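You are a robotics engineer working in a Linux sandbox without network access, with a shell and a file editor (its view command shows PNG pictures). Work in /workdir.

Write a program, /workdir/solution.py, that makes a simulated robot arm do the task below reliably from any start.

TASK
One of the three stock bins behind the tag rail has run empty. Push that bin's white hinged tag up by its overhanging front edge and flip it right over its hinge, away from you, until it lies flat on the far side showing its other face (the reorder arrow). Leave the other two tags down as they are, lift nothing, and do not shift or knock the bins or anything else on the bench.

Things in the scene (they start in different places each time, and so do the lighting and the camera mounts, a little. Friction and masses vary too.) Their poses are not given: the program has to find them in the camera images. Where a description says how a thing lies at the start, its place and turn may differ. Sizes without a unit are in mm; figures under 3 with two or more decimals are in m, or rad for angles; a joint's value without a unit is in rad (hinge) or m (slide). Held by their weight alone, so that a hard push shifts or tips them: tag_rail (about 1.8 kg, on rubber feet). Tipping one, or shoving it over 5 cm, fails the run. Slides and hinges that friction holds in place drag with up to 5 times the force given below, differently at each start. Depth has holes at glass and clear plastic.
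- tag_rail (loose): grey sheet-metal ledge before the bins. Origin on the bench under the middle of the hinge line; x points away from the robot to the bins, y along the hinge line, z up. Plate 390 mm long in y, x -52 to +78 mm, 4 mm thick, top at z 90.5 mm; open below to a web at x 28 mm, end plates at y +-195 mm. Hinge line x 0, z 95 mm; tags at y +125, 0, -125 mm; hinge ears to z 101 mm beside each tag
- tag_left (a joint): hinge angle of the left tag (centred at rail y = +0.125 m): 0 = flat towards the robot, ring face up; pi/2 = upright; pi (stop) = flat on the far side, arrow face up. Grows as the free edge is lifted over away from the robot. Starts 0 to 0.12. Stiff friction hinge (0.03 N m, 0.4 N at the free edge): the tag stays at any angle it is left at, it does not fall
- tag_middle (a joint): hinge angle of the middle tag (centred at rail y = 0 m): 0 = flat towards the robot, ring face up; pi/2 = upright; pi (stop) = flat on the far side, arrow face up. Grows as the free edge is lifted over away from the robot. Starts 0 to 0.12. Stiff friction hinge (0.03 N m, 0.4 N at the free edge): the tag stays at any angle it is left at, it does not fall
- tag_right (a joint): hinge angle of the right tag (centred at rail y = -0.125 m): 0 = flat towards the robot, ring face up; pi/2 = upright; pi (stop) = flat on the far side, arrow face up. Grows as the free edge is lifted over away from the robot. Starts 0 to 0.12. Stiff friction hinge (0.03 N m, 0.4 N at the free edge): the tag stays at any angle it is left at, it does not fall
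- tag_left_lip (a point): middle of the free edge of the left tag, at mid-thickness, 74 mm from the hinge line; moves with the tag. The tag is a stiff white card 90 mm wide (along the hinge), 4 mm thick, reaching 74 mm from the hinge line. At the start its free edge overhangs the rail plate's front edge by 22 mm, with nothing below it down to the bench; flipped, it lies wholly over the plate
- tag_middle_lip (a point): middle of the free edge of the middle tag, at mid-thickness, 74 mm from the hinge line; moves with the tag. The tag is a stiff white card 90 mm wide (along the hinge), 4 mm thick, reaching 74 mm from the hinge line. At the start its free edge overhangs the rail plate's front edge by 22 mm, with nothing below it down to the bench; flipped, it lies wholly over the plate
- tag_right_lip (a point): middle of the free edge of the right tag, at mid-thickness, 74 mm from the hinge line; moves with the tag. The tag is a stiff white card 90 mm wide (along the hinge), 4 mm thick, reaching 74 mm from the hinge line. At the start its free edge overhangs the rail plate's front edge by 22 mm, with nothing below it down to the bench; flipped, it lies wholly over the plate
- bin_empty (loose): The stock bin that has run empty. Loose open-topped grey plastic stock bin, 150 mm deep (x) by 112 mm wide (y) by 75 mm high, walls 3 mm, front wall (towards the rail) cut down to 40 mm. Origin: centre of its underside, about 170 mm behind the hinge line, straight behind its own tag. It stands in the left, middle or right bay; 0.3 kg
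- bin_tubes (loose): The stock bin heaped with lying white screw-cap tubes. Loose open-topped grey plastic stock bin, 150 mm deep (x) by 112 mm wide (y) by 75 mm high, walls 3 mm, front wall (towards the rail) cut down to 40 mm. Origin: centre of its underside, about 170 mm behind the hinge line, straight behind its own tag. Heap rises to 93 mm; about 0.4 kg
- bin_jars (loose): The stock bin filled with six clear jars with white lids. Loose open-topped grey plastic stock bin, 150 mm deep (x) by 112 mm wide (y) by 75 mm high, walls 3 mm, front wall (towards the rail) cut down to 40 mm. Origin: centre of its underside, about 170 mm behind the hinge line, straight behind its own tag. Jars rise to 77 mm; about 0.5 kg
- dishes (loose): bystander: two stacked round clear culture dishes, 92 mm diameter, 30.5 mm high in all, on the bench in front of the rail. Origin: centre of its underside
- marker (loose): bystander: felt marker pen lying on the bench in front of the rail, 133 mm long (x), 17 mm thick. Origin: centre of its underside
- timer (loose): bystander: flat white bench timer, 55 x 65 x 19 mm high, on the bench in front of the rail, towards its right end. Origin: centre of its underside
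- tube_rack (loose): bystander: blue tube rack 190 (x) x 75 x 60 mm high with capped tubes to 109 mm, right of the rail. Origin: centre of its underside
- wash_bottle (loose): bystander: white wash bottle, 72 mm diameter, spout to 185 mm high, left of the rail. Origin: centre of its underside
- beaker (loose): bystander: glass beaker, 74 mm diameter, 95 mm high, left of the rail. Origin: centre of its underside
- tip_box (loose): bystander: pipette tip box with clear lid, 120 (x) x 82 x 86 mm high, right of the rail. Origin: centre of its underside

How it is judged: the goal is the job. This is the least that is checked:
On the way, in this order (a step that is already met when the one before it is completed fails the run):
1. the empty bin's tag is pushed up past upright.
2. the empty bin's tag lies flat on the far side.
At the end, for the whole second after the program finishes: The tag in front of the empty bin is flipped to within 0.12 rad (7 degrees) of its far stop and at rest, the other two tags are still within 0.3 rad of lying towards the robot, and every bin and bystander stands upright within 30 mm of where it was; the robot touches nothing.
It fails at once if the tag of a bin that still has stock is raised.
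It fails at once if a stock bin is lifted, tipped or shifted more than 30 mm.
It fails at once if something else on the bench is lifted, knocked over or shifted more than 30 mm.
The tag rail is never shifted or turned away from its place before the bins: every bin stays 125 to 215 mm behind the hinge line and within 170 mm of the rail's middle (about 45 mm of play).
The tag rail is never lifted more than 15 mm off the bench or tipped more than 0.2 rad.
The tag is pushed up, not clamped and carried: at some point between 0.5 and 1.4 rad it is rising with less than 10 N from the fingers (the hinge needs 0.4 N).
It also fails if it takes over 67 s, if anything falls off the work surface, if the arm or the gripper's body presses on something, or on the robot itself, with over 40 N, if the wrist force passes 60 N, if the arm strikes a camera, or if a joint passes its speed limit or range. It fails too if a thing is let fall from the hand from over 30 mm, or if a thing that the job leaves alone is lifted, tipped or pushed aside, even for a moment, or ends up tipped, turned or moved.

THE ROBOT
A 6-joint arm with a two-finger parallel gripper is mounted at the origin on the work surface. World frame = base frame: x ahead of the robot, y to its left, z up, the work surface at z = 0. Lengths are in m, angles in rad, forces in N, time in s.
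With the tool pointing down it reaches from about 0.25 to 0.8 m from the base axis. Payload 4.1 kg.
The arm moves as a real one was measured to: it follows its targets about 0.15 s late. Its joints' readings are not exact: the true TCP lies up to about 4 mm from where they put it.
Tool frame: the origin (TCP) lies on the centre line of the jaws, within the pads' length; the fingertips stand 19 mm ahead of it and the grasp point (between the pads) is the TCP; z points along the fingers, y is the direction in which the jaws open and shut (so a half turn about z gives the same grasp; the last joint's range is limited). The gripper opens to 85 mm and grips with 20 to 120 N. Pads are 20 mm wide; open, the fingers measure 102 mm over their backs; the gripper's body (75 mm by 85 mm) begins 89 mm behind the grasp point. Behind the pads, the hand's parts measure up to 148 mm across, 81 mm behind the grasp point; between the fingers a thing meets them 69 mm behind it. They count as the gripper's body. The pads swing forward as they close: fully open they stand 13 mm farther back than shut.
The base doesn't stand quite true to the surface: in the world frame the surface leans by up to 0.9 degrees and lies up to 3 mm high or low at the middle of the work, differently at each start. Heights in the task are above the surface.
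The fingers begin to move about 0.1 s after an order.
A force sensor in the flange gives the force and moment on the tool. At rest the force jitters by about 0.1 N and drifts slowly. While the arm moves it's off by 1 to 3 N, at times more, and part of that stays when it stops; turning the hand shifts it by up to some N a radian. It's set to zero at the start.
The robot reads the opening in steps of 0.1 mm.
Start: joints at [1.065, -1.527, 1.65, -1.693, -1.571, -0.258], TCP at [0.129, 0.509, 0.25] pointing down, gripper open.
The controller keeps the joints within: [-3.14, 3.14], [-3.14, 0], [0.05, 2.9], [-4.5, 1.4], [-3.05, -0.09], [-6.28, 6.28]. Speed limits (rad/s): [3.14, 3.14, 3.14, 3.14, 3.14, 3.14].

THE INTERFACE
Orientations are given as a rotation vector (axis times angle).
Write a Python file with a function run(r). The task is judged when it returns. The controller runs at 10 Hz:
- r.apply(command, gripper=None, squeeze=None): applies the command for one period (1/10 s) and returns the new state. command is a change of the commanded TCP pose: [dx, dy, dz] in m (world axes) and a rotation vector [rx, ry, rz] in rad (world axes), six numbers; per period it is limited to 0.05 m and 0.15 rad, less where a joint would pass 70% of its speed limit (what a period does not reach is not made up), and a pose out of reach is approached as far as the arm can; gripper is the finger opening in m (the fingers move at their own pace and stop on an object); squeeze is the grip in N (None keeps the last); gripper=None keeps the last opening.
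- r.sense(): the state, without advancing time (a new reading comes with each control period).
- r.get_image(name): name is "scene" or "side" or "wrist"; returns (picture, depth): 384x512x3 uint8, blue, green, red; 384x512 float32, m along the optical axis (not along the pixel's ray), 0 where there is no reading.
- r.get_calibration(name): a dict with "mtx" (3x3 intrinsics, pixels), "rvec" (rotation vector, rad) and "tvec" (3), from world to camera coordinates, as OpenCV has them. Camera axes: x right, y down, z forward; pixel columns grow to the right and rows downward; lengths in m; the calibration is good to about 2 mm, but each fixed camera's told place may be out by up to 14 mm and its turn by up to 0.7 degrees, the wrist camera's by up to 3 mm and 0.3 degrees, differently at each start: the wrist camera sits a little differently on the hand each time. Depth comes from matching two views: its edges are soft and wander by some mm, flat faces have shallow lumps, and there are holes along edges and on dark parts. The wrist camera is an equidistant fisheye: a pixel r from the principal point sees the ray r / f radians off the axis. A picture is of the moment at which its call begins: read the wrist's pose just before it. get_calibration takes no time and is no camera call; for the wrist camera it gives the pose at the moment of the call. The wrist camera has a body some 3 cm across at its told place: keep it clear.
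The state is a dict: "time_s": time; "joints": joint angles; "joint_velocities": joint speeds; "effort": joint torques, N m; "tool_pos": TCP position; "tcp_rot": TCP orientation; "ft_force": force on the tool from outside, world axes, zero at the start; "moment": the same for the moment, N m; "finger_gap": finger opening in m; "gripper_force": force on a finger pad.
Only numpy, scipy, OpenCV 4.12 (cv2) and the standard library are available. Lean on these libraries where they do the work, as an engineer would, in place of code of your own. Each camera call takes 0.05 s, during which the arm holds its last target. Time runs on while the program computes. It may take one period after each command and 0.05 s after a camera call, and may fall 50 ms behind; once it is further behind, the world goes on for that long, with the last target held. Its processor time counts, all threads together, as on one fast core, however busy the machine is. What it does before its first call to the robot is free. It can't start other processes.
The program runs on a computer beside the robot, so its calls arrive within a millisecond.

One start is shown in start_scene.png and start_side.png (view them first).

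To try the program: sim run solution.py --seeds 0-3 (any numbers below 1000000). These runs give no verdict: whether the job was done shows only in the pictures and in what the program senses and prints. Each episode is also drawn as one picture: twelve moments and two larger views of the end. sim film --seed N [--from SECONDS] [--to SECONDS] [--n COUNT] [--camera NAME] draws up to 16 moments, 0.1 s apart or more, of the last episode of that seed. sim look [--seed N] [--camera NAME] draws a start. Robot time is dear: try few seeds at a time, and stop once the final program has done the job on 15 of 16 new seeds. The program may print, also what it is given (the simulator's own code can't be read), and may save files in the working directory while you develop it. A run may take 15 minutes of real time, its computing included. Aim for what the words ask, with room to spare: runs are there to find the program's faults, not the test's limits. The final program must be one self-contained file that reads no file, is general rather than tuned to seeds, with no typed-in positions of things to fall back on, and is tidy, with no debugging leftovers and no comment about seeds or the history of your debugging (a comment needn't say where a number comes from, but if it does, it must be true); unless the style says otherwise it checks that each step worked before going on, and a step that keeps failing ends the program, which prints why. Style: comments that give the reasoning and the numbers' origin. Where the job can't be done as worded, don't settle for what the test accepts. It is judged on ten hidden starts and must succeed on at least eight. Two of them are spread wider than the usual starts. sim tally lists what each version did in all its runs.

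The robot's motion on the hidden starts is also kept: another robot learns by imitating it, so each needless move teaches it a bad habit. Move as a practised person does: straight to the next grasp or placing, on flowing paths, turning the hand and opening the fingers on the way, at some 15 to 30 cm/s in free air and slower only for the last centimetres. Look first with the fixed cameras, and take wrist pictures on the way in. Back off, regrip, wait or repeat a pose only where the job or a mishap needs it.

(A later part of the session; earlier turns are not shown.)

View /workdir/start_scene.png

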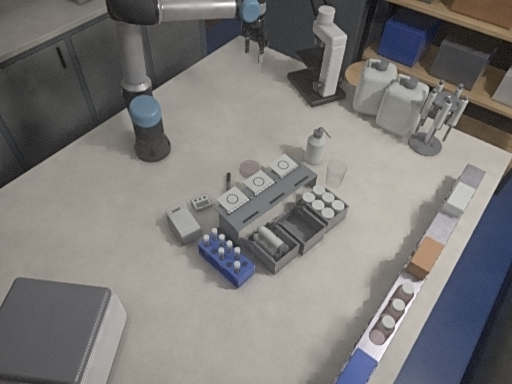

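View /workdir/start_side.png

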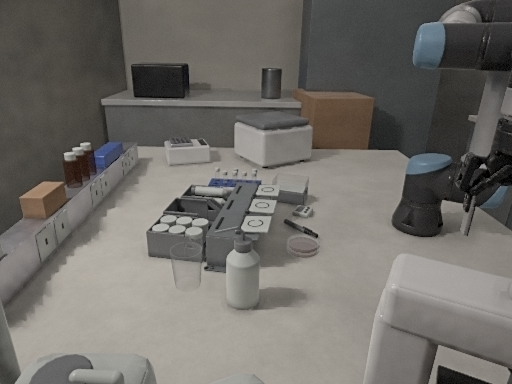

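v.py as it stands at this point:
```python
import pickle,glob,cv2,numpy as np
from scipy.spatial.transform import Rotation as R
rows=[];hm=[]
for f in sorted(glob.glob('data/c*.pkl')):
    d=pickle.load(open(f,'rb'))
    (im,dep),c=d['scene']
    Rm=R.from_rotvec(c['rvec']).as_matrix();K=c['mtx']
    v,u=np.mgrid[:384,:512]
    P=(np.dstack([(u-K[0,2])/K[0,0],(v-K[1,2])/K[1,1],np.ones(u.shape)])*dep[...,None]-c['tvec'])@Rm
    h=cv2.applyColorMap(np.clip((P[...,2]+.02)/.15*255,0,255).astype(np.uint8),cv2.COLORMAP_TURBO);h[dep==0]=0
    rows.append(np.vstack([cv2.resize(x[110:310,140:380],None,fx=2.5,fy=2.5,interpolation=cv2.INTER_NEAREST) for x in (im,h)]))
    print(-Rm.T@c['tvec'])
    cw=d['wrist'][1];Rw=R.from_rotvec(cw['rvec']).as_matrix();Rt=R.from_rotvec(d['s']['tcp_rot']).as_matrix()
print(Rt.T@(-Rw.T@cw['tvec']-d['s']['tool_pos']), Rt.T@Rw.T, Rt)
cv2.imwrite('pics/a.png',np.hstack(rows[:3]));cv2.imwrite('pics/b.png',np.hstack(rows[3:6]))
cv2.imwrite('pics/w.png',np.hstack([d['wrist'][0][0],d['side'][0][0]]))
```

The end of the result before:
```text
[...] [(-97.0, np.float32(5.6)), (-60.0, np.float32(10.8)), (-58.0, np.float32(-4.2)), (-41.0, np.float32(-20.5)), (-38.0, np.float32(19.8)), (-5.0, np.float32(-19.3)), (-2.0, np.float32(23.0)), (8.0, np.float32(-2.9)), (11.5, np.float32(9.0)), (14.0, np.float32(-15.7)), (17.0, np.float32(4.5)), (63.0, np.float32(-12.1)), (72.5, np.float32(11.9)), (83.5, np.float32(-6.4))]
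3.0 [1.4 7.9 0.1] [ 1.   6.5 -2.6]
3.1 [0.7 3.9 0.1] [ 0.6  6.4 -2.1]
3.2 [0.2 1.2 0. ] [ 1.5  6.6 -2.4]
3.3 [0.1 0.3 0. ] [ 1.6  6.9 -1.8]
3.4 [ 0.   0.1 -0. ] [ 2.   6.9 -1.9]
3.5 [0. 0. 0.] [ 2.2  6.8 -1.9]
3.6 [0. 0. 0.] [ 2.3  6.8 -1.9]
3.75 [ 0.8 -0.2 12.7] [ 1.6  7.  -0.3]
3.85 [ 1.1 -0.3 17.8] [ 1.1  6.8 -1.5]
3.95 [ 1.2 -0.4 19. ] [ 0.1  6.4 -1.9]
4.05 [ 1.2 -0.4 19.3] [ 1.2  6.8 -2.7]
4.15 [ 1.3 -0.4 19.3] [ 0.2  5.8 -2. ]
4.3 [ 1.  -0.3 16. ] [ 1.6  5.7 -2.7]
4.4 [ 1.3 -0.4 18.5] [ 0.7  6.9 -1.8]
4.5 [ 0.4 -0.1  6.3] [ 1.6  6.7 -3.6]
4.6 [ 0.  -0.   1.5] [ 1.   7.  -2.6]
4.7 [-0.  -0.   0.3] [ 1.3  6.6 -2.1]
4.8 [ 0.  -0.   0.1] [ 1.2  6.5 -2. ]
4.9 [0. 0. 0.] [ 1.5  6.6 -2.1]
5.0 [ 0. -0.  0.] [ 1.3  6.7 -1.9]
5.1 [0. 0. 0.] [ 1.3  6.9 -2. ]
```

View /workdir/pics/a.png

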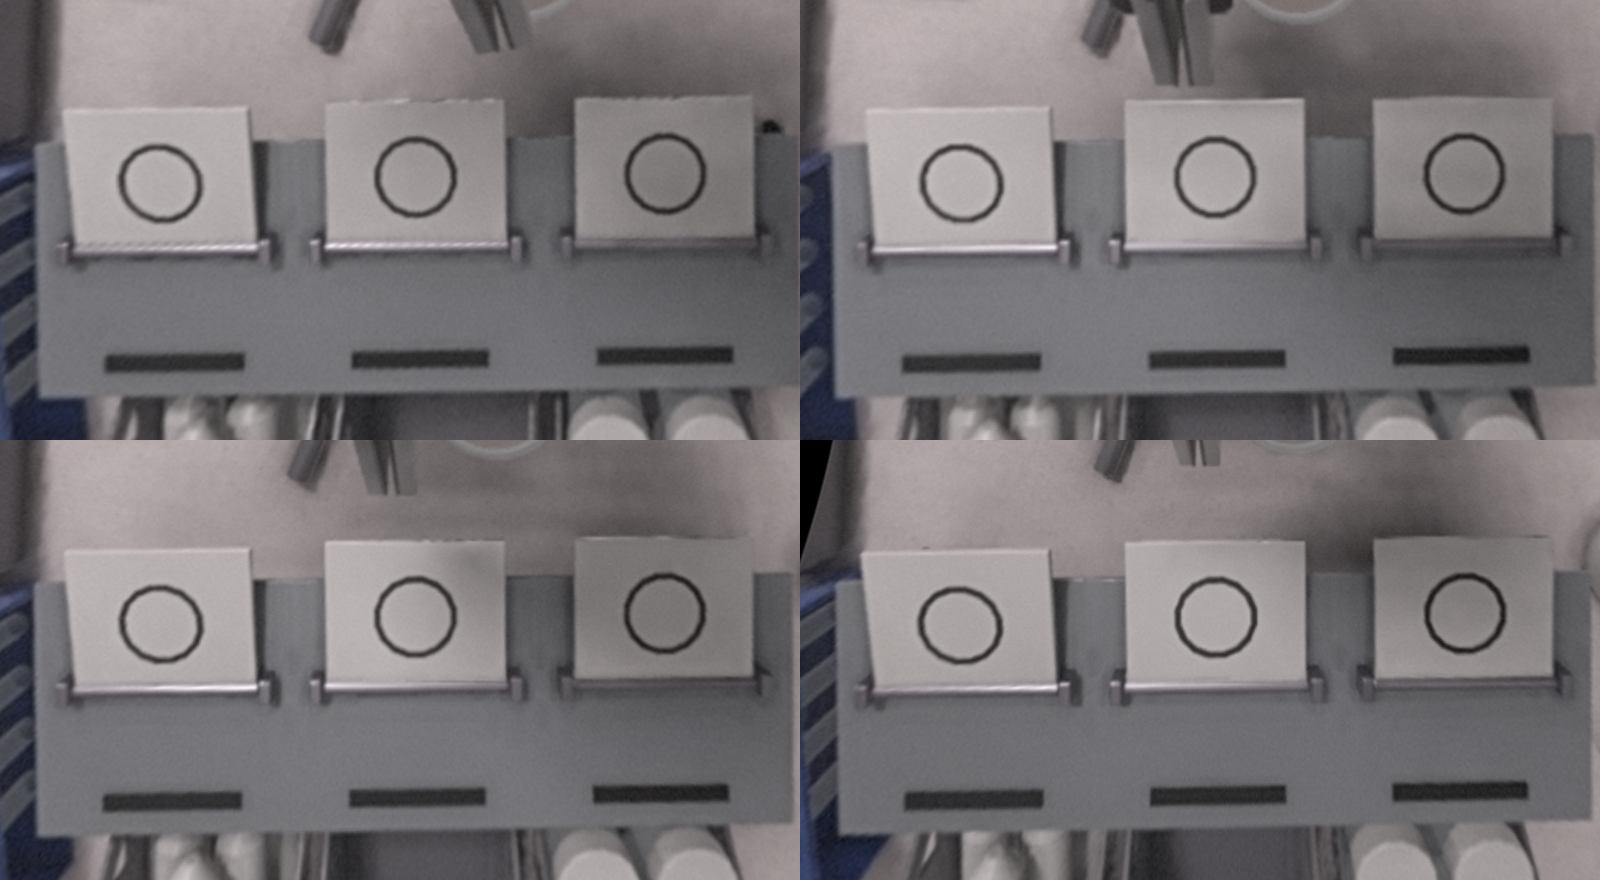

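```bash
cd /workdir; cat > solution.py <<'E'
"""Flip the reorder tag of the empty stock bin.

The scene camera finds the rail and the empty bin.  The hand, fingers nearly
shut and leaning so that they point a little away from the robot, comes down in
front of the tag, hooks under its overhang, and follows an arc round the hinge
that lifts the tag, pushes it over and lays it down.  A wrist picture on the way
in corrects the path; another after the hand has drawn back checks the result.

Tag frame: origin at the middle of a tag's hinge, x towards the bins, y along
the hinge, z up.  Paths are those of the "toe", the fingertips' upper, leading
edge; the "heel" is their lower, trailing edge.  Units: m, rad, N, s.
"""
import cv2
import numpy as np
from scipy.spatial.transform import Rotation, Slerp

# From the task's description.
PERIOD = 0.1
BAYS = {"left": 0.125, "middle": 0.0, "right": -0.125}
HINGE_Z = 0.095
HINGE_OVER_PLATE = 0.0045
PLATE_LENGTH, PLATE_BACK = 0.390, 0.078
TAG_REACH, TAG_HALF_THICK = 0.074, 0.002
BIN_X = 0.170
PAD_WIDTH = 0.020
TOE = np.array([PAD_WIDTH / 2, 0.0, 0.019])      # in the tool frame

# Measured in rectified wrist pictures: the ring printed on a tag.
RING_RADIUS, RING_X = 0.019, -0.035

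# The toe rises midway between the lip (74 mm from the hinge) and the plate's
# front edge (52 mm), which leaves 11 mm for error either way.
HOOK_RADIUS = 0.063
DESCENT_X = -0.090      # the toe comes down 16 mm in front of the lip
LANDING_X = 0.070       # toe at the end: the heel is then some 53 mm out on the tag
PRESS_RANGE = 0.005     # felt for either side of "flat"; the wrist camera may be 3 mm out

FINGER_GAP = 0.003      # the two fingers act as one without squeezing each other
BLOCKED_FORCE = 18.0    # the hinge needs 2 N at most, some 5 N through the slanted finger
PRESS_FORCE = 5.0       # a rise beyond the sensor's 1 to 3 N of error in motion
FLAT_WITHIN = 0.06      # half of what the task allows
TRIES = 3


class Failure(Exception):
    """A step that the program cannot get past."""


class Frame:
    """An upright frame with a given origin and heading."""

    def __init__(self, origin, yaw):
        self.origin, self.yaw = np.asarray(origin, float), yaw
        self.rot = Rotation.from_euler("z", yaw)

    def to_world(self, points):
        return np.asarray(points) @ self.rot.as_matrix().T + self.origin

    def to_local(self, points):
        return (points - self.origin) @ self.rot.as_matrix()

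    def shifted(self, offset):
        return Frame(self.to_world(offset), self.yaw)


# ---------------------------------------------------------------- seeing

def look(r, name):
    """Take a picture: returns it, its calibration and its depth as world points."""
    cal = r.get_calibration(name)       # first, as the wrist may be moving
    picture, depth = r.get_image(name)
    v, u = np.nonzero(depth)
    k = cal["mtx"]
    x, y = (u - k[0, 2]) / k[0, 0], (v - k[1, 2]) / k[1, 1]
    if name == "wrist":                 # fisheye: the radius is the ray's angle
        angle = np.maximum(np.hypot(x, y), 1e-9)
        stretch = np.tan(angle) / angle
        x, y = x * stretch, y * stretch
    points = np.column_stack([x, y, np.ones_like(x)]) * depth[v, u, None]
    return picture, cal, (points - cal["tvec"]) @ cv2.Rodrigues(cal["rvec"])[0]


def patch(points, x_range, y_range, z_range=(-1.0, 1.0)):
    """The points within x_range and z_range whose |y| is within y_range."""
    x, y, z = points[:, 0], np.abs(points[:, 1]), points[:, 2]
    return points[(x > x_range[0]) & (x < x_range[1]) & (y >= y_range[0]) & (y < y_range[1])
                  & (z > z_range[0]) & (z < z_range[1])]


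def over_bench(points):
    """The points within the arm's reach, their z taken from the bench's fitted plane.

    This takes out the scene camera's error in height and lean, some centimetres
    at the rail, which would blur the heights that tell things apart.
    """
    reach = np.hypot(points[:, 0], points[:, 1])
    points = points[(points[:, 0] > 0.15) & (reach > 0.25) & (reach < 0.95)]
    design = np.column_stack([points[:, :2], np.ones(len(points))])
    height = points[:, 2] - np.median(points[:, 2])
    for band in (0.02, 0.01, 0.006):
        bench = np.abs(height) < band
        plane = np.linalg.lstsq(design[bench], points[bench, 2], rcond=None)[0]
        height = points[:, 2] - design @ plane
    return np.column_stack([points[:, :2], height])


def find_rail(points):
    """The rail's frame, from the slab that its plate and tags make at hinge height."""
    cell, corner = 0.005, np.array([0.0, -1.0])
    top = points[np.abs(points[:, 2] - HINGE_Z) < 0.012]
    col, row = ((top[:, :2] - corner) / cell).astype(int).T
    plan = np.zeros((400, 200), np.uint8)
    plan[row, col] = 1
    # Fill the gaps between pixels, then drop whatever is under 45 mm wide:
    # tube caps, the ridge of the heap, the bottle's flank.
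    plan = cv2.morphologyEx(plan, cv2.MORPH_CLOSE, np.ones((3, 3), np.uint8))
    plan = cv2.morphologyEx(plan, cv2.MORPH_OPEN, cv2.getStructuringElement(cv2.MORPH_ELLIPSE, (9, 9)))
    for outline in cv2.findContours(plan, cv2.RETR_EXTERNAL, cv2.CHAIN_APPROX_SIMPLE)[0]:
        centre, size, degrees = cv2.minAreaRect(outline)
        depth, length = np.sort(size) * cell
        if abs(length - PLATE_LENGTH) > 0.035 or abs(depth - TAG_REACH - PLATE_BACK) > 0.03:
            continue
        centre = (np.array(centre) + 0.5) * cell + corner
        yaw = np.radians(degrees if size[0] < size[1] else degrees + 90)
        if centre @ [np.cos(yaw), np.sin(yaw)] < 0:      # x points away from the robot
            yaw -= np.pi
        return Frame([*centre, HINGE_Z], yaw).shifted([(TAG_REACH - PLATE_BACK) / 2, 0, 0])
    return None


def find_empty_bay(points, rail):
    """The bay whose bin shows its floor, or None unless exactly one clearly does."""
    floor_share = {}
    for bay, y in BAYS.items():
        # The middle of the bin, 25 mm and more from its walls.  Stock stands
        # 77 to 93 mm high, so anything under 20 mm is bare floor.
        bin_frame = rail.shifted([BIN_X, y, -HINGE_Z])
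        inside = patch(bin_frame.to_local(points), (-0.045, 0.045), (0, 0.03))
        if len(inside) < 20:
            return None
        floor_share[bay] = np.mean(inside[:, 2] < 0.02)
    best, second = sorted(floor_share, key=floor_share.get, reverse=True)[:2]
    return best if floor_share[best] - floor_share[second] > 0.3 else None


def survey(r):
    """Returns the empty bay's name and its tag's frame, good to about 30 mm."""
    for _ in range(TRIES):
        points = over_bench(look(r, "scene")[2])
        rail = find_rail(points)
        bay = rail and find_empty_bay(points, rail)
        if bay:
            return bay, rail.shifted([0, BAYS[bay], 0])
    raise Failure("cannot tell which bin is empty" if rail else "cannot find the tag rail")


def find_ring(picture, cal, tag):
    """The ring's (x, y) in the tag frame, or None.

    The picture is redrawn as seen from straight above, 1 mm a pixel.  The search
    spans 45 mm each way: over the scene camera's error, short of the next tag.
    """
    span, half = 45, 26
    steps = np.arange(-span - half, span + half + 1) / 1000
    x, y = np.meshgrid(RING_X + steps, steps)
    # Starting 0 to 0.12 rad up, the tag holds its ring 2 to 6 mm over the hinge.
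    grid = tag.to_world(np.dstack([x, y, np.full_like(x, 0.004)]))
    pixels = cv2.fisheye.projectPoints(grid.reshape(-1, 1, 3), cal["rvec"], cal["tvec"],
                                       cal["mtx"], np.zeros(4))[0]
    grey = cv2.cvtColor(picture, cv2.COLOR_BGR2GRAY).astype(np.float32)
    plan = cv2.remap(grey, pixels.reshape(*x.shape, 2).astype(np.float32), None, cv2.INTER_LINEAR)
    radius = np.hypot(*np.mgrid[-half:half + 1, -half:half + 1]) / 1000
    dark_ring = -np.exp(-((radius - RING_RADIUS) / 0.002) ** 2).astype(np.float32)
    _, score, _, (col, row) = cv2.minMaxLoc(cv2.matchTemplate(plan, dark_ring, cv2.TM_CCOEFF_NORMED))
    if score < 0.6:
        return None
    return RING_X + (col - span) / 1000, (row - span) / 1000


def locate_tag(r, tag):
    """Correct the tag's frame with one wrist picture; None if the ring is not seen."""
    picture, cal, points = look(r, "wrist")
    points = points[np.linalg.norm(points - tag.origin, axis=1) < 0.13]
    # Height and place each need the other, so the second pass settles both.
    for _ in range(2):
        plate = patch(tag.to_local(points), (0.015, 0.05), (0, 0.035), (-0.03, 0.03))
        if len(plate) < 100:
            return None
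        tag = tag.shifted([0, 0, np.median(plate[:, 2]) + HINGE_OVER_PLATE])
        ring = find_ring(picture, cal, tag)
        if ring is None:
            return None
        tag = tag.shifted([ring[0] - RING_X, ring[1], 0])
    return tag


def angle_short_of_flat(r, tag):
    """How far the tag stands off its far stop; None if it is not over the far plate."""
    points = tag.to_local(look(r, "wrist")[2])
    face = patch(points, (0.035, 0.065), (0, 0.035), (-0.02, 0.06))
    # The plate either side of the tag gives the height, so camera errors cancel.
    plate = patch(points, (0.035, 0.065), (0.054, 0.064), (-0.02, 0.02))
    if min(len(face), len(plate)) < 50:
        return None
    flat_z = np.median(plate[:, 2]) + HINGE_OVER_PLATE + TAG_HALF_THICK
    angle = np.median(np.arctan2(face[:, 2] - flat_z, face[:, 0]))
    return angle if angle > -FLAT_WITHIN else None       # bare plate reads -0.13 rad


# ---------------------------------------------------------------- planning

def choose_lean(tag):
    """The fingers' lean from the vertical.

    More lean reaches under the lip more easily but folds the wrist, 0.31 m behind
    the fingertips, towards the shoulder: keep it 0.26 m from the base axis.
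    """
    heel_reach = np.hypot(*tag.to_world([DESCENT_X - PAD_WIDTH / 2, 0, 0])[:2])
    return np.clip(np.arcsin((heel_reach - 0.26) / 0.31), np.radians(25), np.radians(33))


def flat_toe_height(lean):
    """The toe's height over the hinge when the heel rests on the flipped tag."""
    return TAG_HALF_THICK + PAD_WIDTH * np.sin(lean)


def transit_path(start, end):
    """A curve round the base that stays over the 185 mm bottle and ends going straight down."""
    def polar(p):
        return np.array([np.arctan2(p[1], p[0]), np.hypot(p[0], p[1]), p[2]])

    first, last = polar(start), polar(end)
    controls = [first, [*(first[:2] + last[:2]) / 2, 0.25], [*last[:2], 0.26], last]
    t = np.linspace(0, 1, 200)[:, None]
    weights = np.hstack([(1 - t) ** 3, 3 * t * (1 - t) ** 2, 3 * t ** 2 * (1 - t), t ** 3])
    bearing, reach, z = (weights @ np.array(controls)).T
    return np.column_stack([reach * np.cos(bearing), reach * np.sin(bearing), z])


def flip_legs(lean):
    """The toe's way from in front of the tag to just over its far stop.

    Returns legs of (points in the tag frame, speed limit).  From first touch on, the
    toe never moves towards the hinge, so the lip cannot wedge on the slanted finger.
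    """
    def leg(x, z, speed):
        x, z = np.broadcast_arrays(x, z)
        return np.column_stack([x, np.zeros_like(x), z]), speed

    t = np.linspace(0, 1, 40)
    # The U-turn ends deep enough for the finger's upper face to be 3 mm clear of the lip.
    depth = TAG_HALF_THICK + ((TAG_REACH - HOOK_RADIUS) * np.cos(lean) + 0.003) / np.sin(lean)
    turn = (-HOOK_RADIUS - DESCENT_X) / 2
    up = t * np.pi / 2
    down = t * np.arccos((flat_toe_height(lean) + PRESS_RANGE) / HOOK_RADIUS)
    return [
        leg(DESCENT_X, 0.025 - t * (0.025 + depth), 0.16),
        leg(DESCENT_X + turn * (1 - np.cos(np.pi * t)), -depth - turn * np.sin(np.pi * t), 0.07),
        leg(-HOOK_RADIUS, depth * (t - 1), 0.08),
        leg(-HOOK_RADIUS * np.cos(up), HOOK_RADIUS * np.sin(up), 0.13),
        leg(LANDING_X * np.sin(down), HOOK_RADIUS * np.cos(down), 0.13),
    ]


def pace(legs, acceleration=0.5):
    """One point a period along joined legs of (points, speed limit), from rest to rest.

    Also returns the distance travelled at each point.
    """
    points = np.vstack([legs[0][0][:1]] + [p[1:] for p, _ in legs])
    limit = np.concatenate([[0.0]] + [np.full(len(p) - 1, speed) for p, speed in legs])
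    limit[-1] = 0.0
    steps = np.linalg.norm(np.diff(points, axis=0), axis=1)
    distance = np.concatenate([[0.0], np.cumsum(steps)])
    # The highest speed from which every limit, before or after, can be reached in time.
    speed = np.sqrt(np.min(limit ** 2 + 2 * acceleration * np.abs(distance[:, None] - distance), axis=1))
    time = np.concatenate([[0.0], np.cumsum(2 * steps / (speed[1:] + speed[:-1]))])
    ticks = np.linspace(0, time[-1], int(np.ceil(time[-1] / PERIOD)) + 1)[1:]
    return (np.column_stack([np.interp(ticks, time, axis) for axis in points.T]),
            np.interp(ticks, time, distance))


def ease(t):
    t = np.clip(t, 0, 1)
    return t * t * (3 - 2 * t)


# ---------------------------------------------------------------- moving

class Hand:
    """Keeps the commanded pose of the toe and turns targets into the robot's increments."""

    def __init__(self, r):
        state = r.sense()
        self.r = r
        self.rot = Rotation.from_rotvec(state["tcp_rot"])
        self.toe = state["tool_pos"] + self.rot.apply(TOE)

    def step(self, toe, rot=None):
        """Command the toe's pose for one period; returns the force on the tool."""
        rot = self.rot if rot is None else rot
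        shift = (toe - rot.apply(TOE)) - (self.toe - self.rot.apply(TOE))
        turn = (rot * self.rot.inv()).as_rotvec()
        self.toe, self.rot = toe, rot
        return self.r.apply(np.concatenate([shift, turn]), gripper=FINGER_GAP, squeeze=20)["ft_force"]

    def move_straight(self, toe, speed):
        for point in pace([(np.linspace(self.toe, toe, 40), speed)])[0]:
            self.step(point)


def sight_tag(r, hand, tag):
    """Locate the tag with the wrist camera, pausing only if a picture fails."""
    for _ in range(TRIES):
        found = locate_tag(r, tag)
        if found:
            return found
        hand.step(hand.toe)
    return None


def swing_over(r, hand, tag, lean, sighted):
    """Travel to the tag, hook it and carry it over, in one movement.

    Returns the corrected tag frame and whether the way was free.  Once the tag has been
    sighted, its known place will do if a part-raised tag no longer shows its ring.
    """
    legs = [(tag.to_world(points), speed) for points, speed in flip_legs(lean)]
    transit = transit_path(hand.toe, legs[0][0][0])
    transit_length = np.linalg.norm(np.diff(transit, axis=0), axis=1).sum()
    points, distances = pace([(transit, 0.30)] + legs)
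    # The wrist camera ends on the hand's upper side, looking down on the tag.
    hooking = tag.rot * Rotation.from_euler("xy", [np.pi, -lean])
    turning = Slerp([0, 1], Rotation.concatenate([hand.rot, hooking]))

    # The picture is taken 0.16 m before the transit ends, which leaves room to
    # blend in a 30 mm correction before the toe comes level with the lip.
    look_distance = max(transit_length - 0.16, 0.0)
    seen, free_force = None, None
    for point, distance in zip(points, distances):
        if seen is None and distance > look_distance:
            seen = sight_tag(r, hand, tag)
            if seen is None and not sighted:
                raise Failure("the wrist camera cannot find the tag")
            seen = seen or tag
        if seen:
            blend = ease((distance - look_distance) / (transit_length - look_distance))
            point = point + blend * (seen.origin - tag.origin)
        force = hand.step(point, turning(ease(distance / transit_length)))
        # Turning the hand shifts the force reading, so its zero is taken when the turn is over.
        if distance <= transit_length:
            free_force = force
        elif np.linalg.norm(force - free_force) > BLOCKED_FORCE:
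            return seen, False
    return seen, True


def press_flat(hand, tag, lean):
    """Lower the heel at 1 cm/s until the tag is felt to meet its stop."""
    flat_z = tag.origin[2] + flat_toe_height(lean)
    down = np.array([0, 0, -0.001])
    # The arm, 0.15 s late, is still braking in the first period.
    hand.step(hand.toe + down)
    drag = hand.step(hand.toe + down)[2]
    while hand.toe[2] > flat_z - PRESS_RANGE:
        if hand.step(hand.toe + down)[2] - drag > PRESS_FORCE:
            return


def draw_back(hand):
    """Withdraw along the fingers, far enough for the wrist camera to see past them."""
    hand.move_straight(hand.toe + hand.rot.apply([0, 0, -0.09]), 0.20)


def flip_tag(r):
    bay, tag = survey(r)
    print(f"The {bay} bin is empty.")
    hand, lean = Hand(r), choose_lean(tag)
    short = None
    for attempt in range(TRIES):
        if short is None:
            tag, free = swing_over(r, hand, tag, lean, sighted=attempt > 0)
        else:       # over but not down: only the press needs repeating
            hand.move_straight(tag.to_world([LANDING_X, 0, flat_toe_height(lean) + PRESS_RANGE]), 0.10)
            free = True
        if free:
            press_flat(hand, tag, lean)
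        draw_back(hand)
        short = angle_short_of_flat(r, tag)
        if short is None:
            print("The tag did not go over." if free else "The fingers met something solid.")
        elif short > FLAT_WITHIN:
            print(f"The tag is still {short:.2f} rad from flat.")
        else:
            print(f"The {bay} tag lies flat on the far side (measured {short:+.3f} rad).")
            return
    raise Failure(f"the tag is not flat after {TRIES} tries")


def run(r):
    try:
        flip_tag(r)
    except Failure as reason:
        print(f"Stopped: {reason}.")
E
cat > tail.py <<'E'

_run=run
def run(r):
    import pickle,time
    log=[];pics=[]
    class P:
        def apply(s,*a,**k):
            st=r.apply(*a,**k);log.append((np.array(a[0]),st));return st
        def sense(s):return r.sense()
        def get_calibration(s,n):return r.get_calibration(n)
        def get_image(s,n):
            c=r.get_calibration(n);x=r.get_image(n);pics.append((n,x,c));return x
    global locate_tag
    lt=locate_tag;tags=[]
    def locate_tag(r,t):
        t0=time.process_time();x=lt(r,t);tags.append(x and (x.origin,x.yaw));print('fix',x and (t.to_local(x.origin)*1e3).round(1),x and x.origin.round(3),round(t.yaw,2),'lean',np.degrees(choose_lean(t)).round(),'cpu',round(time.process_time()-t0,3));return x
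    _run(P())
    print('max elbow',max(s['joints'][2] for _,s in log))
    pickle.dump((log,pics,tags),open('data/r%d.pkl'%time.time_ns(),'wb'))
E
cat > off.py <<'E'
import pickle,glob,numpy as np,solution as S,time
for f in sorted(glob.glob('data/c*.pkl')):
    d=pickle.load(open(f,'rb'))
    class r:
        get_calibration=lambda n:d[n][1]
        get_image=lambda n:d[n][0]
    t=time.time();b,tag=S.survey(r);print(b,tag.origin.round(3),np.degrees(tag.yaw).round(1),np.degrees(S.choose_lean(tag)),time.time()-t)
E
python3 off.py && cat solution.py tail.py > dev.py && sim run dev.py --seeds 0-1
```

```text
right [ 0.537 -0.125  0.095] 3.8 33.0 0.08101344108581543
left [0.554 0.    0.095] -16.9 33.0 0.03794264793395996
middle [0.564 0.08  0.095] 18.4 33.0 0.06185650825500488
left [ 0.542 -0.056  0.095] -19.6 33.0 0.0441439151763916
left [0.585 0.139 0.095] -8.0 33.0 0.03779196739196777
middle [ 0.527 -0.031  0.095] -17.7 33.0 0.04559159278869629
seed 0: ran (8.75 s)
  peaks (forces smoothed over 0.04 s; joint_speed as a share of its limit): {'wrist_N': 12.73, 'joint_speed': 0.27}
  printed:
    The left bin is empty.
    fix [11.  -1.   3.4] [ 0.55  -0.061  0.098] -0.34 lean 33.0 cpu 0.082
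    The left tag lies flat on the far side (measured +0.000 rad).
    max elbow 2.614944
seed 1: ran (8.65 s)
  peaks (forces smoothed over 0.04 s; joint_speed as a share of its limit): {'wrist_N': 15.39, 'joint_speed': 0.27}
  printed:
    The middle bin is empty.
    fix [-5.  2.  1.] [0.558 0.08  0.096] 0.31 lean 33.0 cpu 0.082
    The middle tag lies flat on the far side (measured -0.000 rad).
    max elbow 2.608308
seed 0 drawn, picture: /workdir/pics/film_10_0.png
seed 1 drawn, picture: /workdir/pics/film_10_1.png
2 run
```

View /workdir/pics/film_10_0.png

```bash
cd /workdir; cat > lg.py <<'E'
import pickle,glob,sys,numpy as np,solution as S
from scipy.spatial.transform import Rotation as R
for f in sorted(glob.glob('data/r*.pkl'))[-int(sys.argv[1]):]:
    log,pics,tags=pickle.load(open(f,'rb'));F=S.Frame(*tags[0]);prev=None
    for a,s in log:
        p=F.to_local(s['tool_pos']+R.from_rotvec(s['tcp_rot']).apply(S.TOE))*1e3
        v=0 if prev is None else np.linalg.norm(p-prev[0])/(s['time_s']-prev[1]);prev=p,s['time_s']
        print('%.2f'%s['time_s'],p.round(1),'R%.1f v%.0f'%(np.hypot(p[0],p[2]),v),F.rot.inv().apply(s['ft_force']).round(1))
E
python3 lg.py 2; sim film --seed 0 --from 4.2 --to 8.6 --n 16 --camera side
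```

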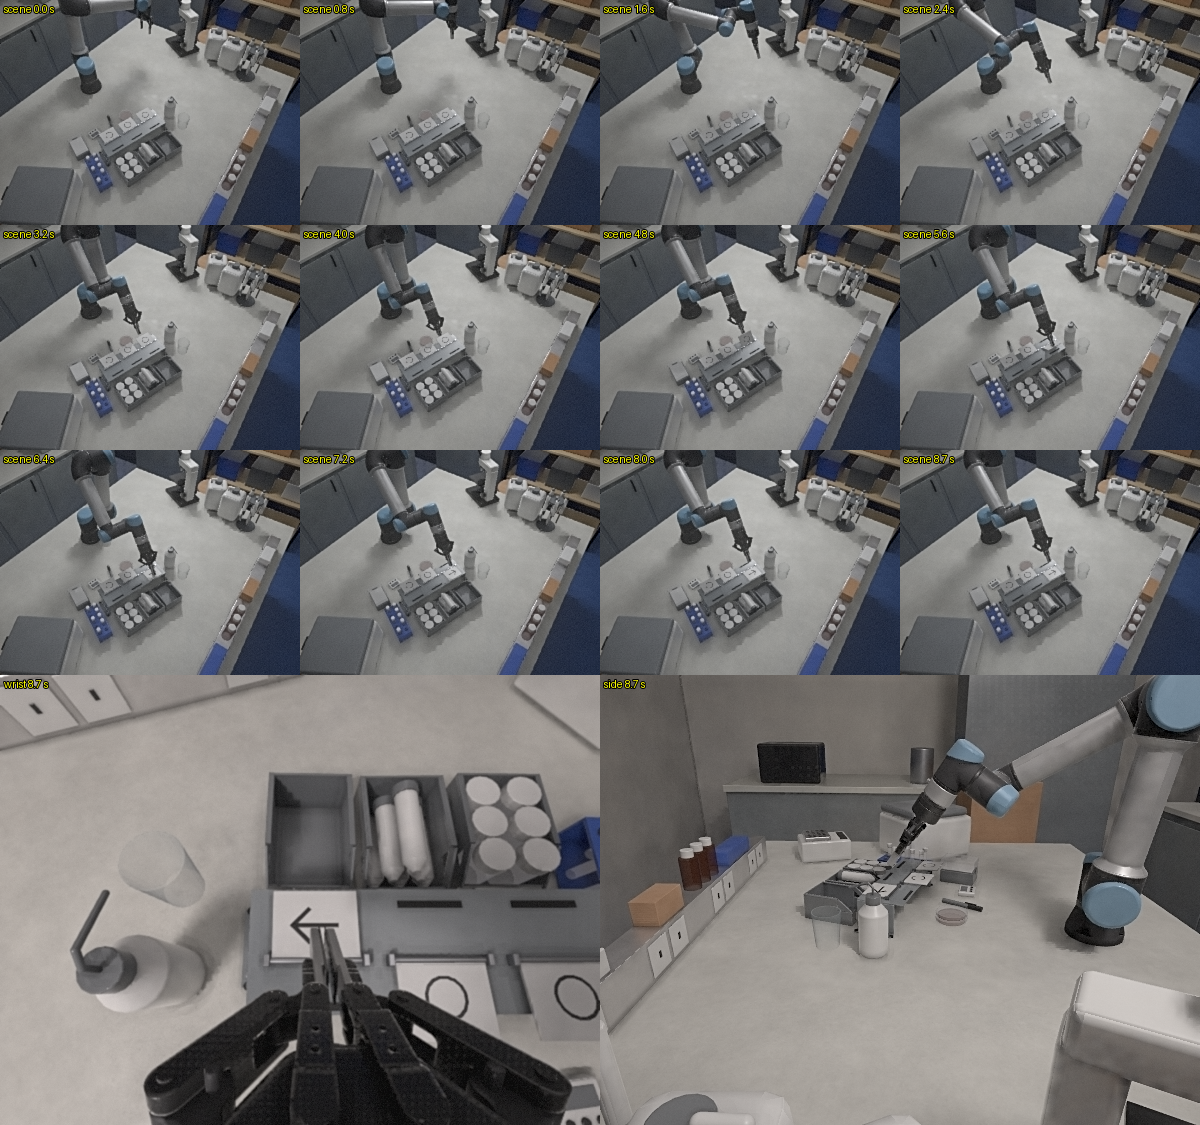

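```text
0.15 [-272.1  547.6  135.2] R303.9 v0 [-0.3  0.4 -0. ]
0.25 [-270.1  546.1  135.4] R302.1 v26 [-0.3  0.7 -0.8]
0.35 [-265.6  542.6  135.7] R298.2 v57 [ 0.1  1.1 -0. ]
0.45 [-257.4  536.2  136.3] R291.2 v104 [-0.3  1.2  0.4]
0.55 [-245.6  526.4  137.1] R281.3 v153 [0.1 1.2 0.2]
0.65 [-230.4  513.   138.2] R268.7 v203 [ 0.1  1.4 -0.7]
0.75 [-212.5  495.7  139.5] R254.2 v249 [ 0.1  1.4 -1.8]
0.85 [-193.3  475.2  140.9] R239.2 v281 [-0.8  0.1 -0. ]
0.95 [-174.5  452.8  142.2] R225.1 v293 [-0.4  0.8 -0.1]
1.05 [-156.8  429.1  143.4] R212.5 v296 [-1.5 -0.1  0.4]
1.15 [-140.4  404.4  144.4] R201.4 v297 [-2.1 -0.  -1.8]
1.25 [-125.5  378.7  145.2] R191.9 v297 [-1.5 -0.2  0.1]
1.35 [-112.1  352.2  145.7] R183.8 v297 [-2.4 -0.1 -0.2]
1.45 [-100.2  325.   145.8] R177.0 v297 [-1.4  0.2 -1. ]
1.55 [-90.  297.1 145.6] R171.2 v297 [-2.9  0.6 -0.7]
1.65 [-81.4 268.7 144.9] R166.2 v297 [-3.9  1.  -1.3]
1.75 [-74.5 239.8 143.6] R161.8 v297 [-4.6  0.3 -1.7]
1.85 [-69.4 210.7 141.6] R157.7 v297 [-4.   0.5  0.3]
1.95 [-65.9 181.3 138.7] R153.6 v297 [-4.   0.6 -1.9]
2.05 [-64.3 152.  134.6] R149.2 v297 [-5.3  0.4 -1.7]
2.20 [-64.7 116.1 127.8] R143.3 v243 [-4.9  1.4 -2.5]
2.30 [-66.5  92.5 121.4] R138.4 v246 [-5.3  1.4 -1.5]
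2.40 [-70.4  66.6 111.3] R131.7 v280 [-6.1  0.4 -1.1]
2.50 [-75.8  42.   97.3] R123.4 v288 [-6.4  1.2 -2.1]
2.60 [-81.5  21.7  78.8] R113.4 v281 [-7.3  1.1 -2.3]
2.70 [-86.    8.5  58. ] R103.7 v251 [-7.5  0.4 -2.2]
2.80 [-88.4   2.3  38. ] R96.2 v211 [-7.3  1.  -2.5]
2.90 [-89.3   0.3  20.4] R91.6 v177 [-7.8  1.8 -2.9]
3.00 [-89.6  -0.2   4.3] R89.7 v161 [-7.7  1.1 -3. ]
3.10 [-89.7  -0.2 -10.1] R90.3 v144 [-7.5  1.5 -3.3]
3.20 [-89.6  -0.1 -21.1] R92.1 v110 [-6.7  1.  -3.1]
3.30 [-87.9  -0.1 -28.8] R92.4 v79 [-7.9  1.1 -2.8]
3.40 [-83.9  -0.1 -34.1] R90.6 v66 [-7.7  1.  -2.4]
3.50 [-78.2  -0.  -36.5] R86.3 v62 [-6.7  1.6 -4. ]
3.60 [-72.1  -0.  -35.9] R80.5 v62 [-6.6  1.1 -3.9]
3.70 [-67.1  -0.  -32.2] R74.4 v62 [-7.   1.2 -4.3]
3.80 [-64.3  -0.  -26.4] R69.5 v64 [-6.4  1.8 -3.6]
3.90 [-63.3  -0.  -19.2] R66.2 v73 [-7.5  1.5 -2.6]
4.00 [-63.   -0.1 -11.5] R64.1 v78 [-7.3  1.7 -3.6]
4.10 [-63.   -0.   -3.6] R63.1 v79 [-7.6  1.6 -6.3]
4.20 [-62.3  -0.    5.8] R62.5 v94 [-8.2  0.6 -5.5]
4.30 [-59.7  -0.1  17. ] R62.1 v115 [-7.7  1.6 -5.1]
4.40 [-54.9  -0.1  28.4] R61.9 v124 [-8.   1.3 -4.5]
4.50 [-48.   -0.1  38.9] R61.8 v126 [-7.5  1.  -4.4]
4.60 [-39.1  -0.1  47.9] R61.8 v126 [-8.1  0.9 -4.2]
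4.70 [-28.5  -0.2  55. ] R61.9 v127 [-10.7   1.2  -2.2]
4.80 [-16.7  -0.2  59.8] R62.1 v128 [-9.8  1.7 -0.6]
4.90 [-4.2 -0.2 62.2] R62.3 v127 [-10.2   1.8  -0.3]
5.00 [ 8.5 -0.2 62.1] R62.7 v127 [-10.3   1.1   0.5]
5.10 [21.  -0.2 59.7] R63.3 v127 [-8.3  2.  -0.1]
5.20 [32.8 -0.2 55. ] R64.1 v127 [-9.   1.8 -1.3]
5.30 [43.5 -0.2 48.2] R64.9 v127 [-10.5   1.1  -1.9]
5.40 [52.9 -0.2 39.8] R66.2 v126 [-9.9  0.7 -1.6]
5.50 [60.  -0.1 30.6] R67.4 v116 [-10.6   0.8  -1.3]
5.60 [64.3 -0.1 23.4] R68.4 v84 [-10.6   2.1  -1.1]
5.70 [66.2 -0.1 19.5] R69.0 v44 [-10.1   1.2  -0.5]
5.80 [66.9 -0.1 17.6] R69.2 v20 [-9.8  0.9  0. ]
5.90 [67.1 -0.1 16.4] R69.1 v12 [-10.1   1.5  -0. ]
6.00 [67.1 -0.  15.4] R68.9 v10 [-10.6   1.5   0.3]
6.10 [67.2 -0.  14.5] R68.7 v10 [-9.3  1.8  0.3]
6.20 [67.2 -0.  13.5] R68.6 v10 [-9.4  2.1  0.2]
6.30 [67.2 -0.  12.5] R68.4 v10 [-9.2  2.1 -0.1]
6.40 [67.4 -0.1 12. ] R68.5 v6 [-14.3   3.    7.9]
6.50 [67.4 -0.2 11.8] R68.5 v2 [-14.7   2.9  10.1]
6.60 [66.2 -0.1 12.7] R67.4 v15 [-5.8  1.5 -2.4]
6.70 [62.8  0.  16.3] R64.9 v50 [-7.8  0.8 -2.9]
6.80 [57.6 -0.  24.3] R62.5 v96 [-6.2  1.6 -4.2]
6.90 [50.1 -0.1 36. ] R61.7 v139 [-6.5  1.  -4. ]
7.00 [41.2 -0.2 50.1] R64.9 v167 [-6.7  0.9 -2.6]
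7.10 [32.7 -0.2 63.4] R71.4 v158 [-7.8  1.6 -2.2]
7.20 [26.  -0.2 73.8] R78.3 v124 [-7.7  1.1 -2.6]
7.30 [21.5 -0.1 80.7] R83.5 v82 [-7.7  0.9 -2.9]
0.15 [-587.2  407.4  132.7] R602.0 v0 [-0.6  0.1 -0. ]
0.25 [-584.5  407.3  132.9] R599.4 v27 [-0.8 -0.3 -0.7]
0.35 [-578.8  407.2  133.2] R593.9 v58 [-1.4  0.4  0.1]
0.45 [-568.4  406.7  133.7] R583.9 v104 [-1.  -0.  -0.2]
0.55 [-552.9  405.7  134.4] R569.0 v155 [-1.2  0.4 -1. ]
0.65 [-532.6  403.7  135.4] R549.5 v205 [-1.2  1.3  0.4]
0.75 [-507.7  400.1  136.6] R525.7 v252 [-1.1 -0.2  0.4]
0.85 [-479.9  394.6  137.9] R499.3 v283 [ 1.3 -0.1  0.2]
0.95 [-451.4  387.3  139.1] R472.4 v294 [ 0.7 -0.4 -0.3]
1.05 [-423.1  378.3  140.2] R445.7 v297 [1.6 0.6 0.1]
1.15 [-395.2  367.7  141.2] R419.7 v298 [2.8 0.4 0.4]
1.25 [-368.1  355.4  142.1] R394.5 v298 [ 2.8 -0.2  1.2]
1.35 [-341.6  341.5  142.7] R370.3 v298 [ 3.1  0.2 -0.2]
1.45 [-316.1  326.2  143.2] R347.0 v298 [ 4.6 -1.2  1. ]
1.55 [-291.5  309.3  143.4] R324.8 v298 [4.7 0.1 1.5]
1.65 [-267.9  290.9  143.2] R303.8 v298 [6.1 0.2 1.9]
1.75 [-245.5  271.2  142.7] R284.0 v298 [ 5.9 -0.7  1.4]
1.85 [-224.4  250.2  141.8] R265.4 v298 [ 7.8 -2.2  2.2]
1.95 [-204.6  227.9  140.3] R248.1 v298 [ 8.4 -1.9  2.3]
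2.05 [-186.3  204.5  138.2] R231.9 v298 [ 9.1 -3.2  3.4]
2.15 [-169.4  180.1  135.2] R216.8 v298 [ 7.3 -3.5  3.2]
2.25 [-154.2  154.7  131.2] R202.5 v299 [ 8.5 -4.9  4.7]
2.40 [-137.8  122.5  124.7] R185.9 v245 [ 8.3 -4.8  3.7]
2.50 [-127.8  100.5  118.6] R174.4 v249 [ 8.3 -5.9  3.9]
2.60 [-117.2   75.3  109.6] R160.4 v288 [ 8.6 -7.4  4.2]
2.70 [-107.    50.2   97.2] R144.6 v298 [ 8.5 -6.8  4. ]
2.80 [-98.7  27.9  80.4] R127.3 v291 [ 9.8 -8.3  4.1]
2.90 [-93.2  12.2  60.5] R111.1 v260 [ 9.8 -8.8  4.9]
3.00 [-90.6   3.9  40.6] R99.3 v217 [ 9.1 -9.5  4.3]
3.10 [-89.8   1.   22.8] R92.6 v180 [ 9.1 -7.4  4.8]
3.20 [-89.6   0.2   6.4] R89.8 v164 [ 8.5 -8.5  4.5]
3.30 [-89.7   0.   -8.4] R90.0 v148 [ 8.5 -8.1  3.6]
3.40 [-89.6  -0.  -19.9] R91.8 v116 [ 7.9 -8.3  4.7]
3.50 [-88.2   0.  -28. ] R92.5 v82 [ 8.  -7.3  4.4]
3.60 [-84.5   0.  -33.6] R90.9 v67 [ 7.9 -8.2  3.5]
3.70 [-78.9  -0.  -36.4] R86.9 v63 [ 8.4 -7.9  4.1]
3.80 [-72.7  -0.  -36.1] R81.2 v62 [ 8.8 -8.4  4.4]
3.90 [-67.5  -0.  -32.7] R75.0 v63 [ 9.1 -8.2  3.7]
4.00 [-64.4  -0.  -27.1] R69.9 v64 [ 7.9 -7.5  4.3]
4.10 [-63.3  -0.  -19.9] R66.4 v72 [ 8.9 -8.1  4.2]
4.20 [-63.   -0.  -12.2] R64.2 v78 [ 8.9 -7.8  4.7]
4.30 [-62.9  -0.   -4.2] R63.0 v80 [ 9.  -7.9  3. ]
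4.40 [-62.2  -0.    5.1] R62.5 v93 [ 7.7 -8.1  3.1]
4.50 [-59.8   0.   16.3] R62.0 v115 [ 8.5 -8.3  3.7]
4.60 [-55.1   0.   27.9] R61.8 v125 [ 8.3 -7.7  4. ]
4.70 [-48.3   0.   38.5] R61.8 v127 [ 8.1 -8.2  4.6]
4.80 [-39.4   0.   47.6] R61.8 v127 [ 7.7 -8.2  3.5]
4.90 [-28.9  -0.   54.8] R62.0 v127 [ 7.7 -8.4  4.9]
5.00 [-17.1  -0.   59.7] R62.1 v127 [ 7.7 -8.6  4.9]
5.10 [-4.6 -0.  62.1] R62.3 v127 [ 6.9 -8.4  4.9]
5.20 [ 8.1 -0.  62. ] R62.5 v127 [ 8.1 -8.8  5. ]
5.30 [20.6 -0.  59.6] R63.0 v127 [ 8.7 -7.5  3.9]
5.40 [32.5 -0.  55. ] R63.9 v128 [ 7.7 -7.9  3.9]
5.50 [43.5 -0.  48.5] R65.1 v128 [ 7.9 -8.4  4.5]
5.60 [52.9 -0.  40.1] R66.4 v127 [ 7.7 -7.7  5.4]
5.70 [60.1 -0.  30.8] R67.5 v117 [ 8.6 -8.3  4.6]
5.80 [64.3 -0.  23.4] R68.4 v85 [ 8.1 -7.6  4.4]
5.90 [66.2 -0.  19.4] R69.0 v45 [ 8.7 -8.4  5.1]
6.00 [66.9 -0.  17.5] R69.1 v20 [ 8.7 -7.6  5.2]
6.10 [67.  -0.  16.3] R69.0 v12 [ 8.1 -7.2  4.8]
6.20 [67.1  0.  15.3] R68.8 v10 [ 8.7 -7.6  5. ]
6.30 [67.1  0.  14.3] R68.6 v10 [ 8.6 -7.8  4.8]
6.40 [67.2  0.  13.4] R68.5 v9 [ 8.4 -7.7  7. ]
6.50 [67.4  0.  12.9] R68.6 v6 [ 3.7 -7.8 13.4]
6.60 [67.4  0.  12.6] R68.6 v2 [ 3.2 -8.1 15.6]
6.70 [66.2 -0.  13.6] R67.6 v15 [10.1 -7.2  5. ]
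6.80 [62.8 -0.1 17.3] R65.2 v50 [ 8.3 -8.1  3.7]
6.90 [57.6 -0.1 25.3] R62.9 v96 [ 8.9 -8.2  5.8]
7.00 [50.2 -0.  37. ] R62.3 v139 [ 8.8 -7.9  3.7]
7.10 [41.3 -0.  51.1] R65.7 v167 [ 8.5 -7.3  5.1]
7.20 [32.8  0.  64.4] R72.3 v158 [ 8.5 -7.1  4.6]
7.30 [26.   0.  74.8] R79.2 v124 [ 9.  -8.8  4.5]
7.40 [21.5  0.  81.7] R84.5 v82 [ 8.7 -8.   5.3]
picture: /workdir/pics/part_0_0.png
```

View /workdir/pics/part_0_0.png

```bash
cd /workdir; mk(){ cat solution.py > $1; cat >> $1 <<E

_l=locate_tag;_n=[0]
def locate_tag(r,t):
    x=_l(r,t);_n[0]+=1
    return x.shifted([$2,0,$3]) if _n[0]==1 else x
E
cat tail.py >> $1; }
mk f1.py -0.022 0; mk f2.py 0 0.012; mk f3.py 0.016 0
sim run f1.py --seeds 2; sim run f2.py --seeds 3;  sim run f3.py --seeds 5
```

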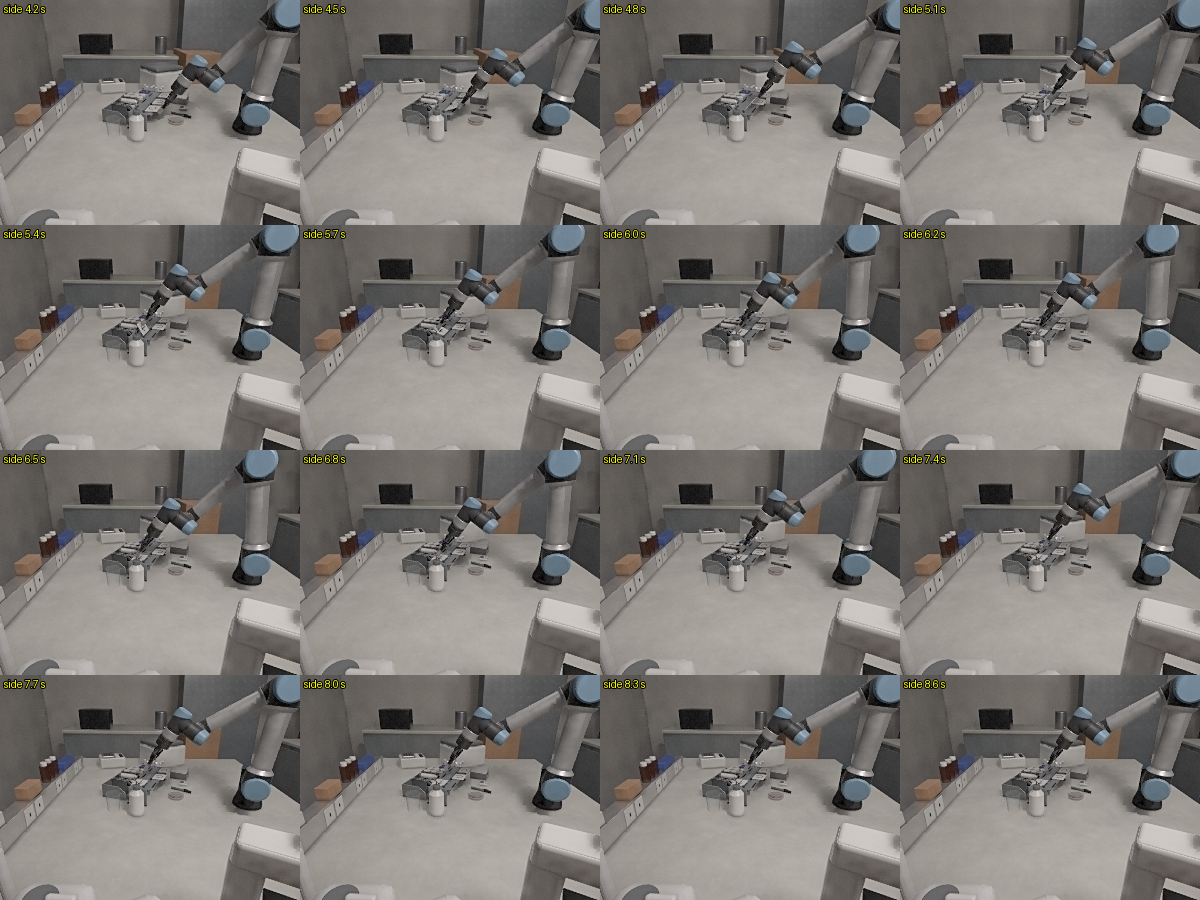

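```text
seed 2: ran (21.75 s)
  peaks (forces smoothed over 0.04 s; joint_speed as a share of its limit): {'wrist_N': 2.28, 'joint_speed': 0.27}
  printed:
    The left bin is empty.
    fix [-13.  -16.    0.9] [ 0.537 -0.01   0.096] -0.3 lean 33.0 cpu 0.07
    The tag did not go over.
    fix None None -0.3 lean 33.0 cpu 0.046
    fix None None -0.3 lean 33.0 cpu 0.056
    fix None None -0.3 lean 33.0 cpu 0.055
    The tag did not go over.
    fix None None -0.3 lean 33.0 cpu 0.042
    fix None None -0.3 lean 33.0 cpu 0.045
    fix None None -0.3 lean 33.0 cpu 0.046
    The tag did not go over.
    Stopped: the tag is not flat after 3 tries.
    max elbow 2.645064
seed 2 drawn, picture: /workdir/pics/film_11_2.png
1 run
seed 3: ran (22.05 s)
  peaks (forces smoothed over 0.04 s; joint_speed as a share of its limit): {'wrist_N': 4.46, 'joint_speed': 0.29}
  printed:
    The right bin is empty.
    fix [ 0.   6.  12.9] [ 0.538 -0.119  0.108] 0.08 lean 33.0 cpu 0.072
    The tag did not go over.
    fix None None 0.08 lean 33.0 cpu 0.06
    fix None None 0.08 lean 33.0 cpu 0.043
    fix None None 0.08 lean 33.0 cpu 0.038
    The tag did not go over.
    fix None None 0.08 lean 33.0 cpu 0.043
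    fix None None 0.08 lean 33.0 cpu 0.05
    fix None None 0.08 lean 33.0 cpu 0.05
    The tag did not go over.
    Stopped: the tag is not flat after 3 tries.
    max elbow 2.5821
seed 3 drawn, picture: /workdir/pics/film_12_3.png
1 run
seed 5: ran (8.45 s)
  peaks (forces smoothed over 0.04 s; joint_speed as a share of its limit): {'wrist_N': 18.33, 'joint_speed': 0.29}
  printed:
    The left bin is empty.
    fix [28.   8.   4.1] [0.614 0.146 0.099] -0.14 lean 33.0 cpu 0.063
    The left tag lies flat on the far side (measured -0.005 rad).
    max elbow 2.3728920000000002
seed 5 drawn, picture: /workdir/pics/film_13_5.png
1 run
```

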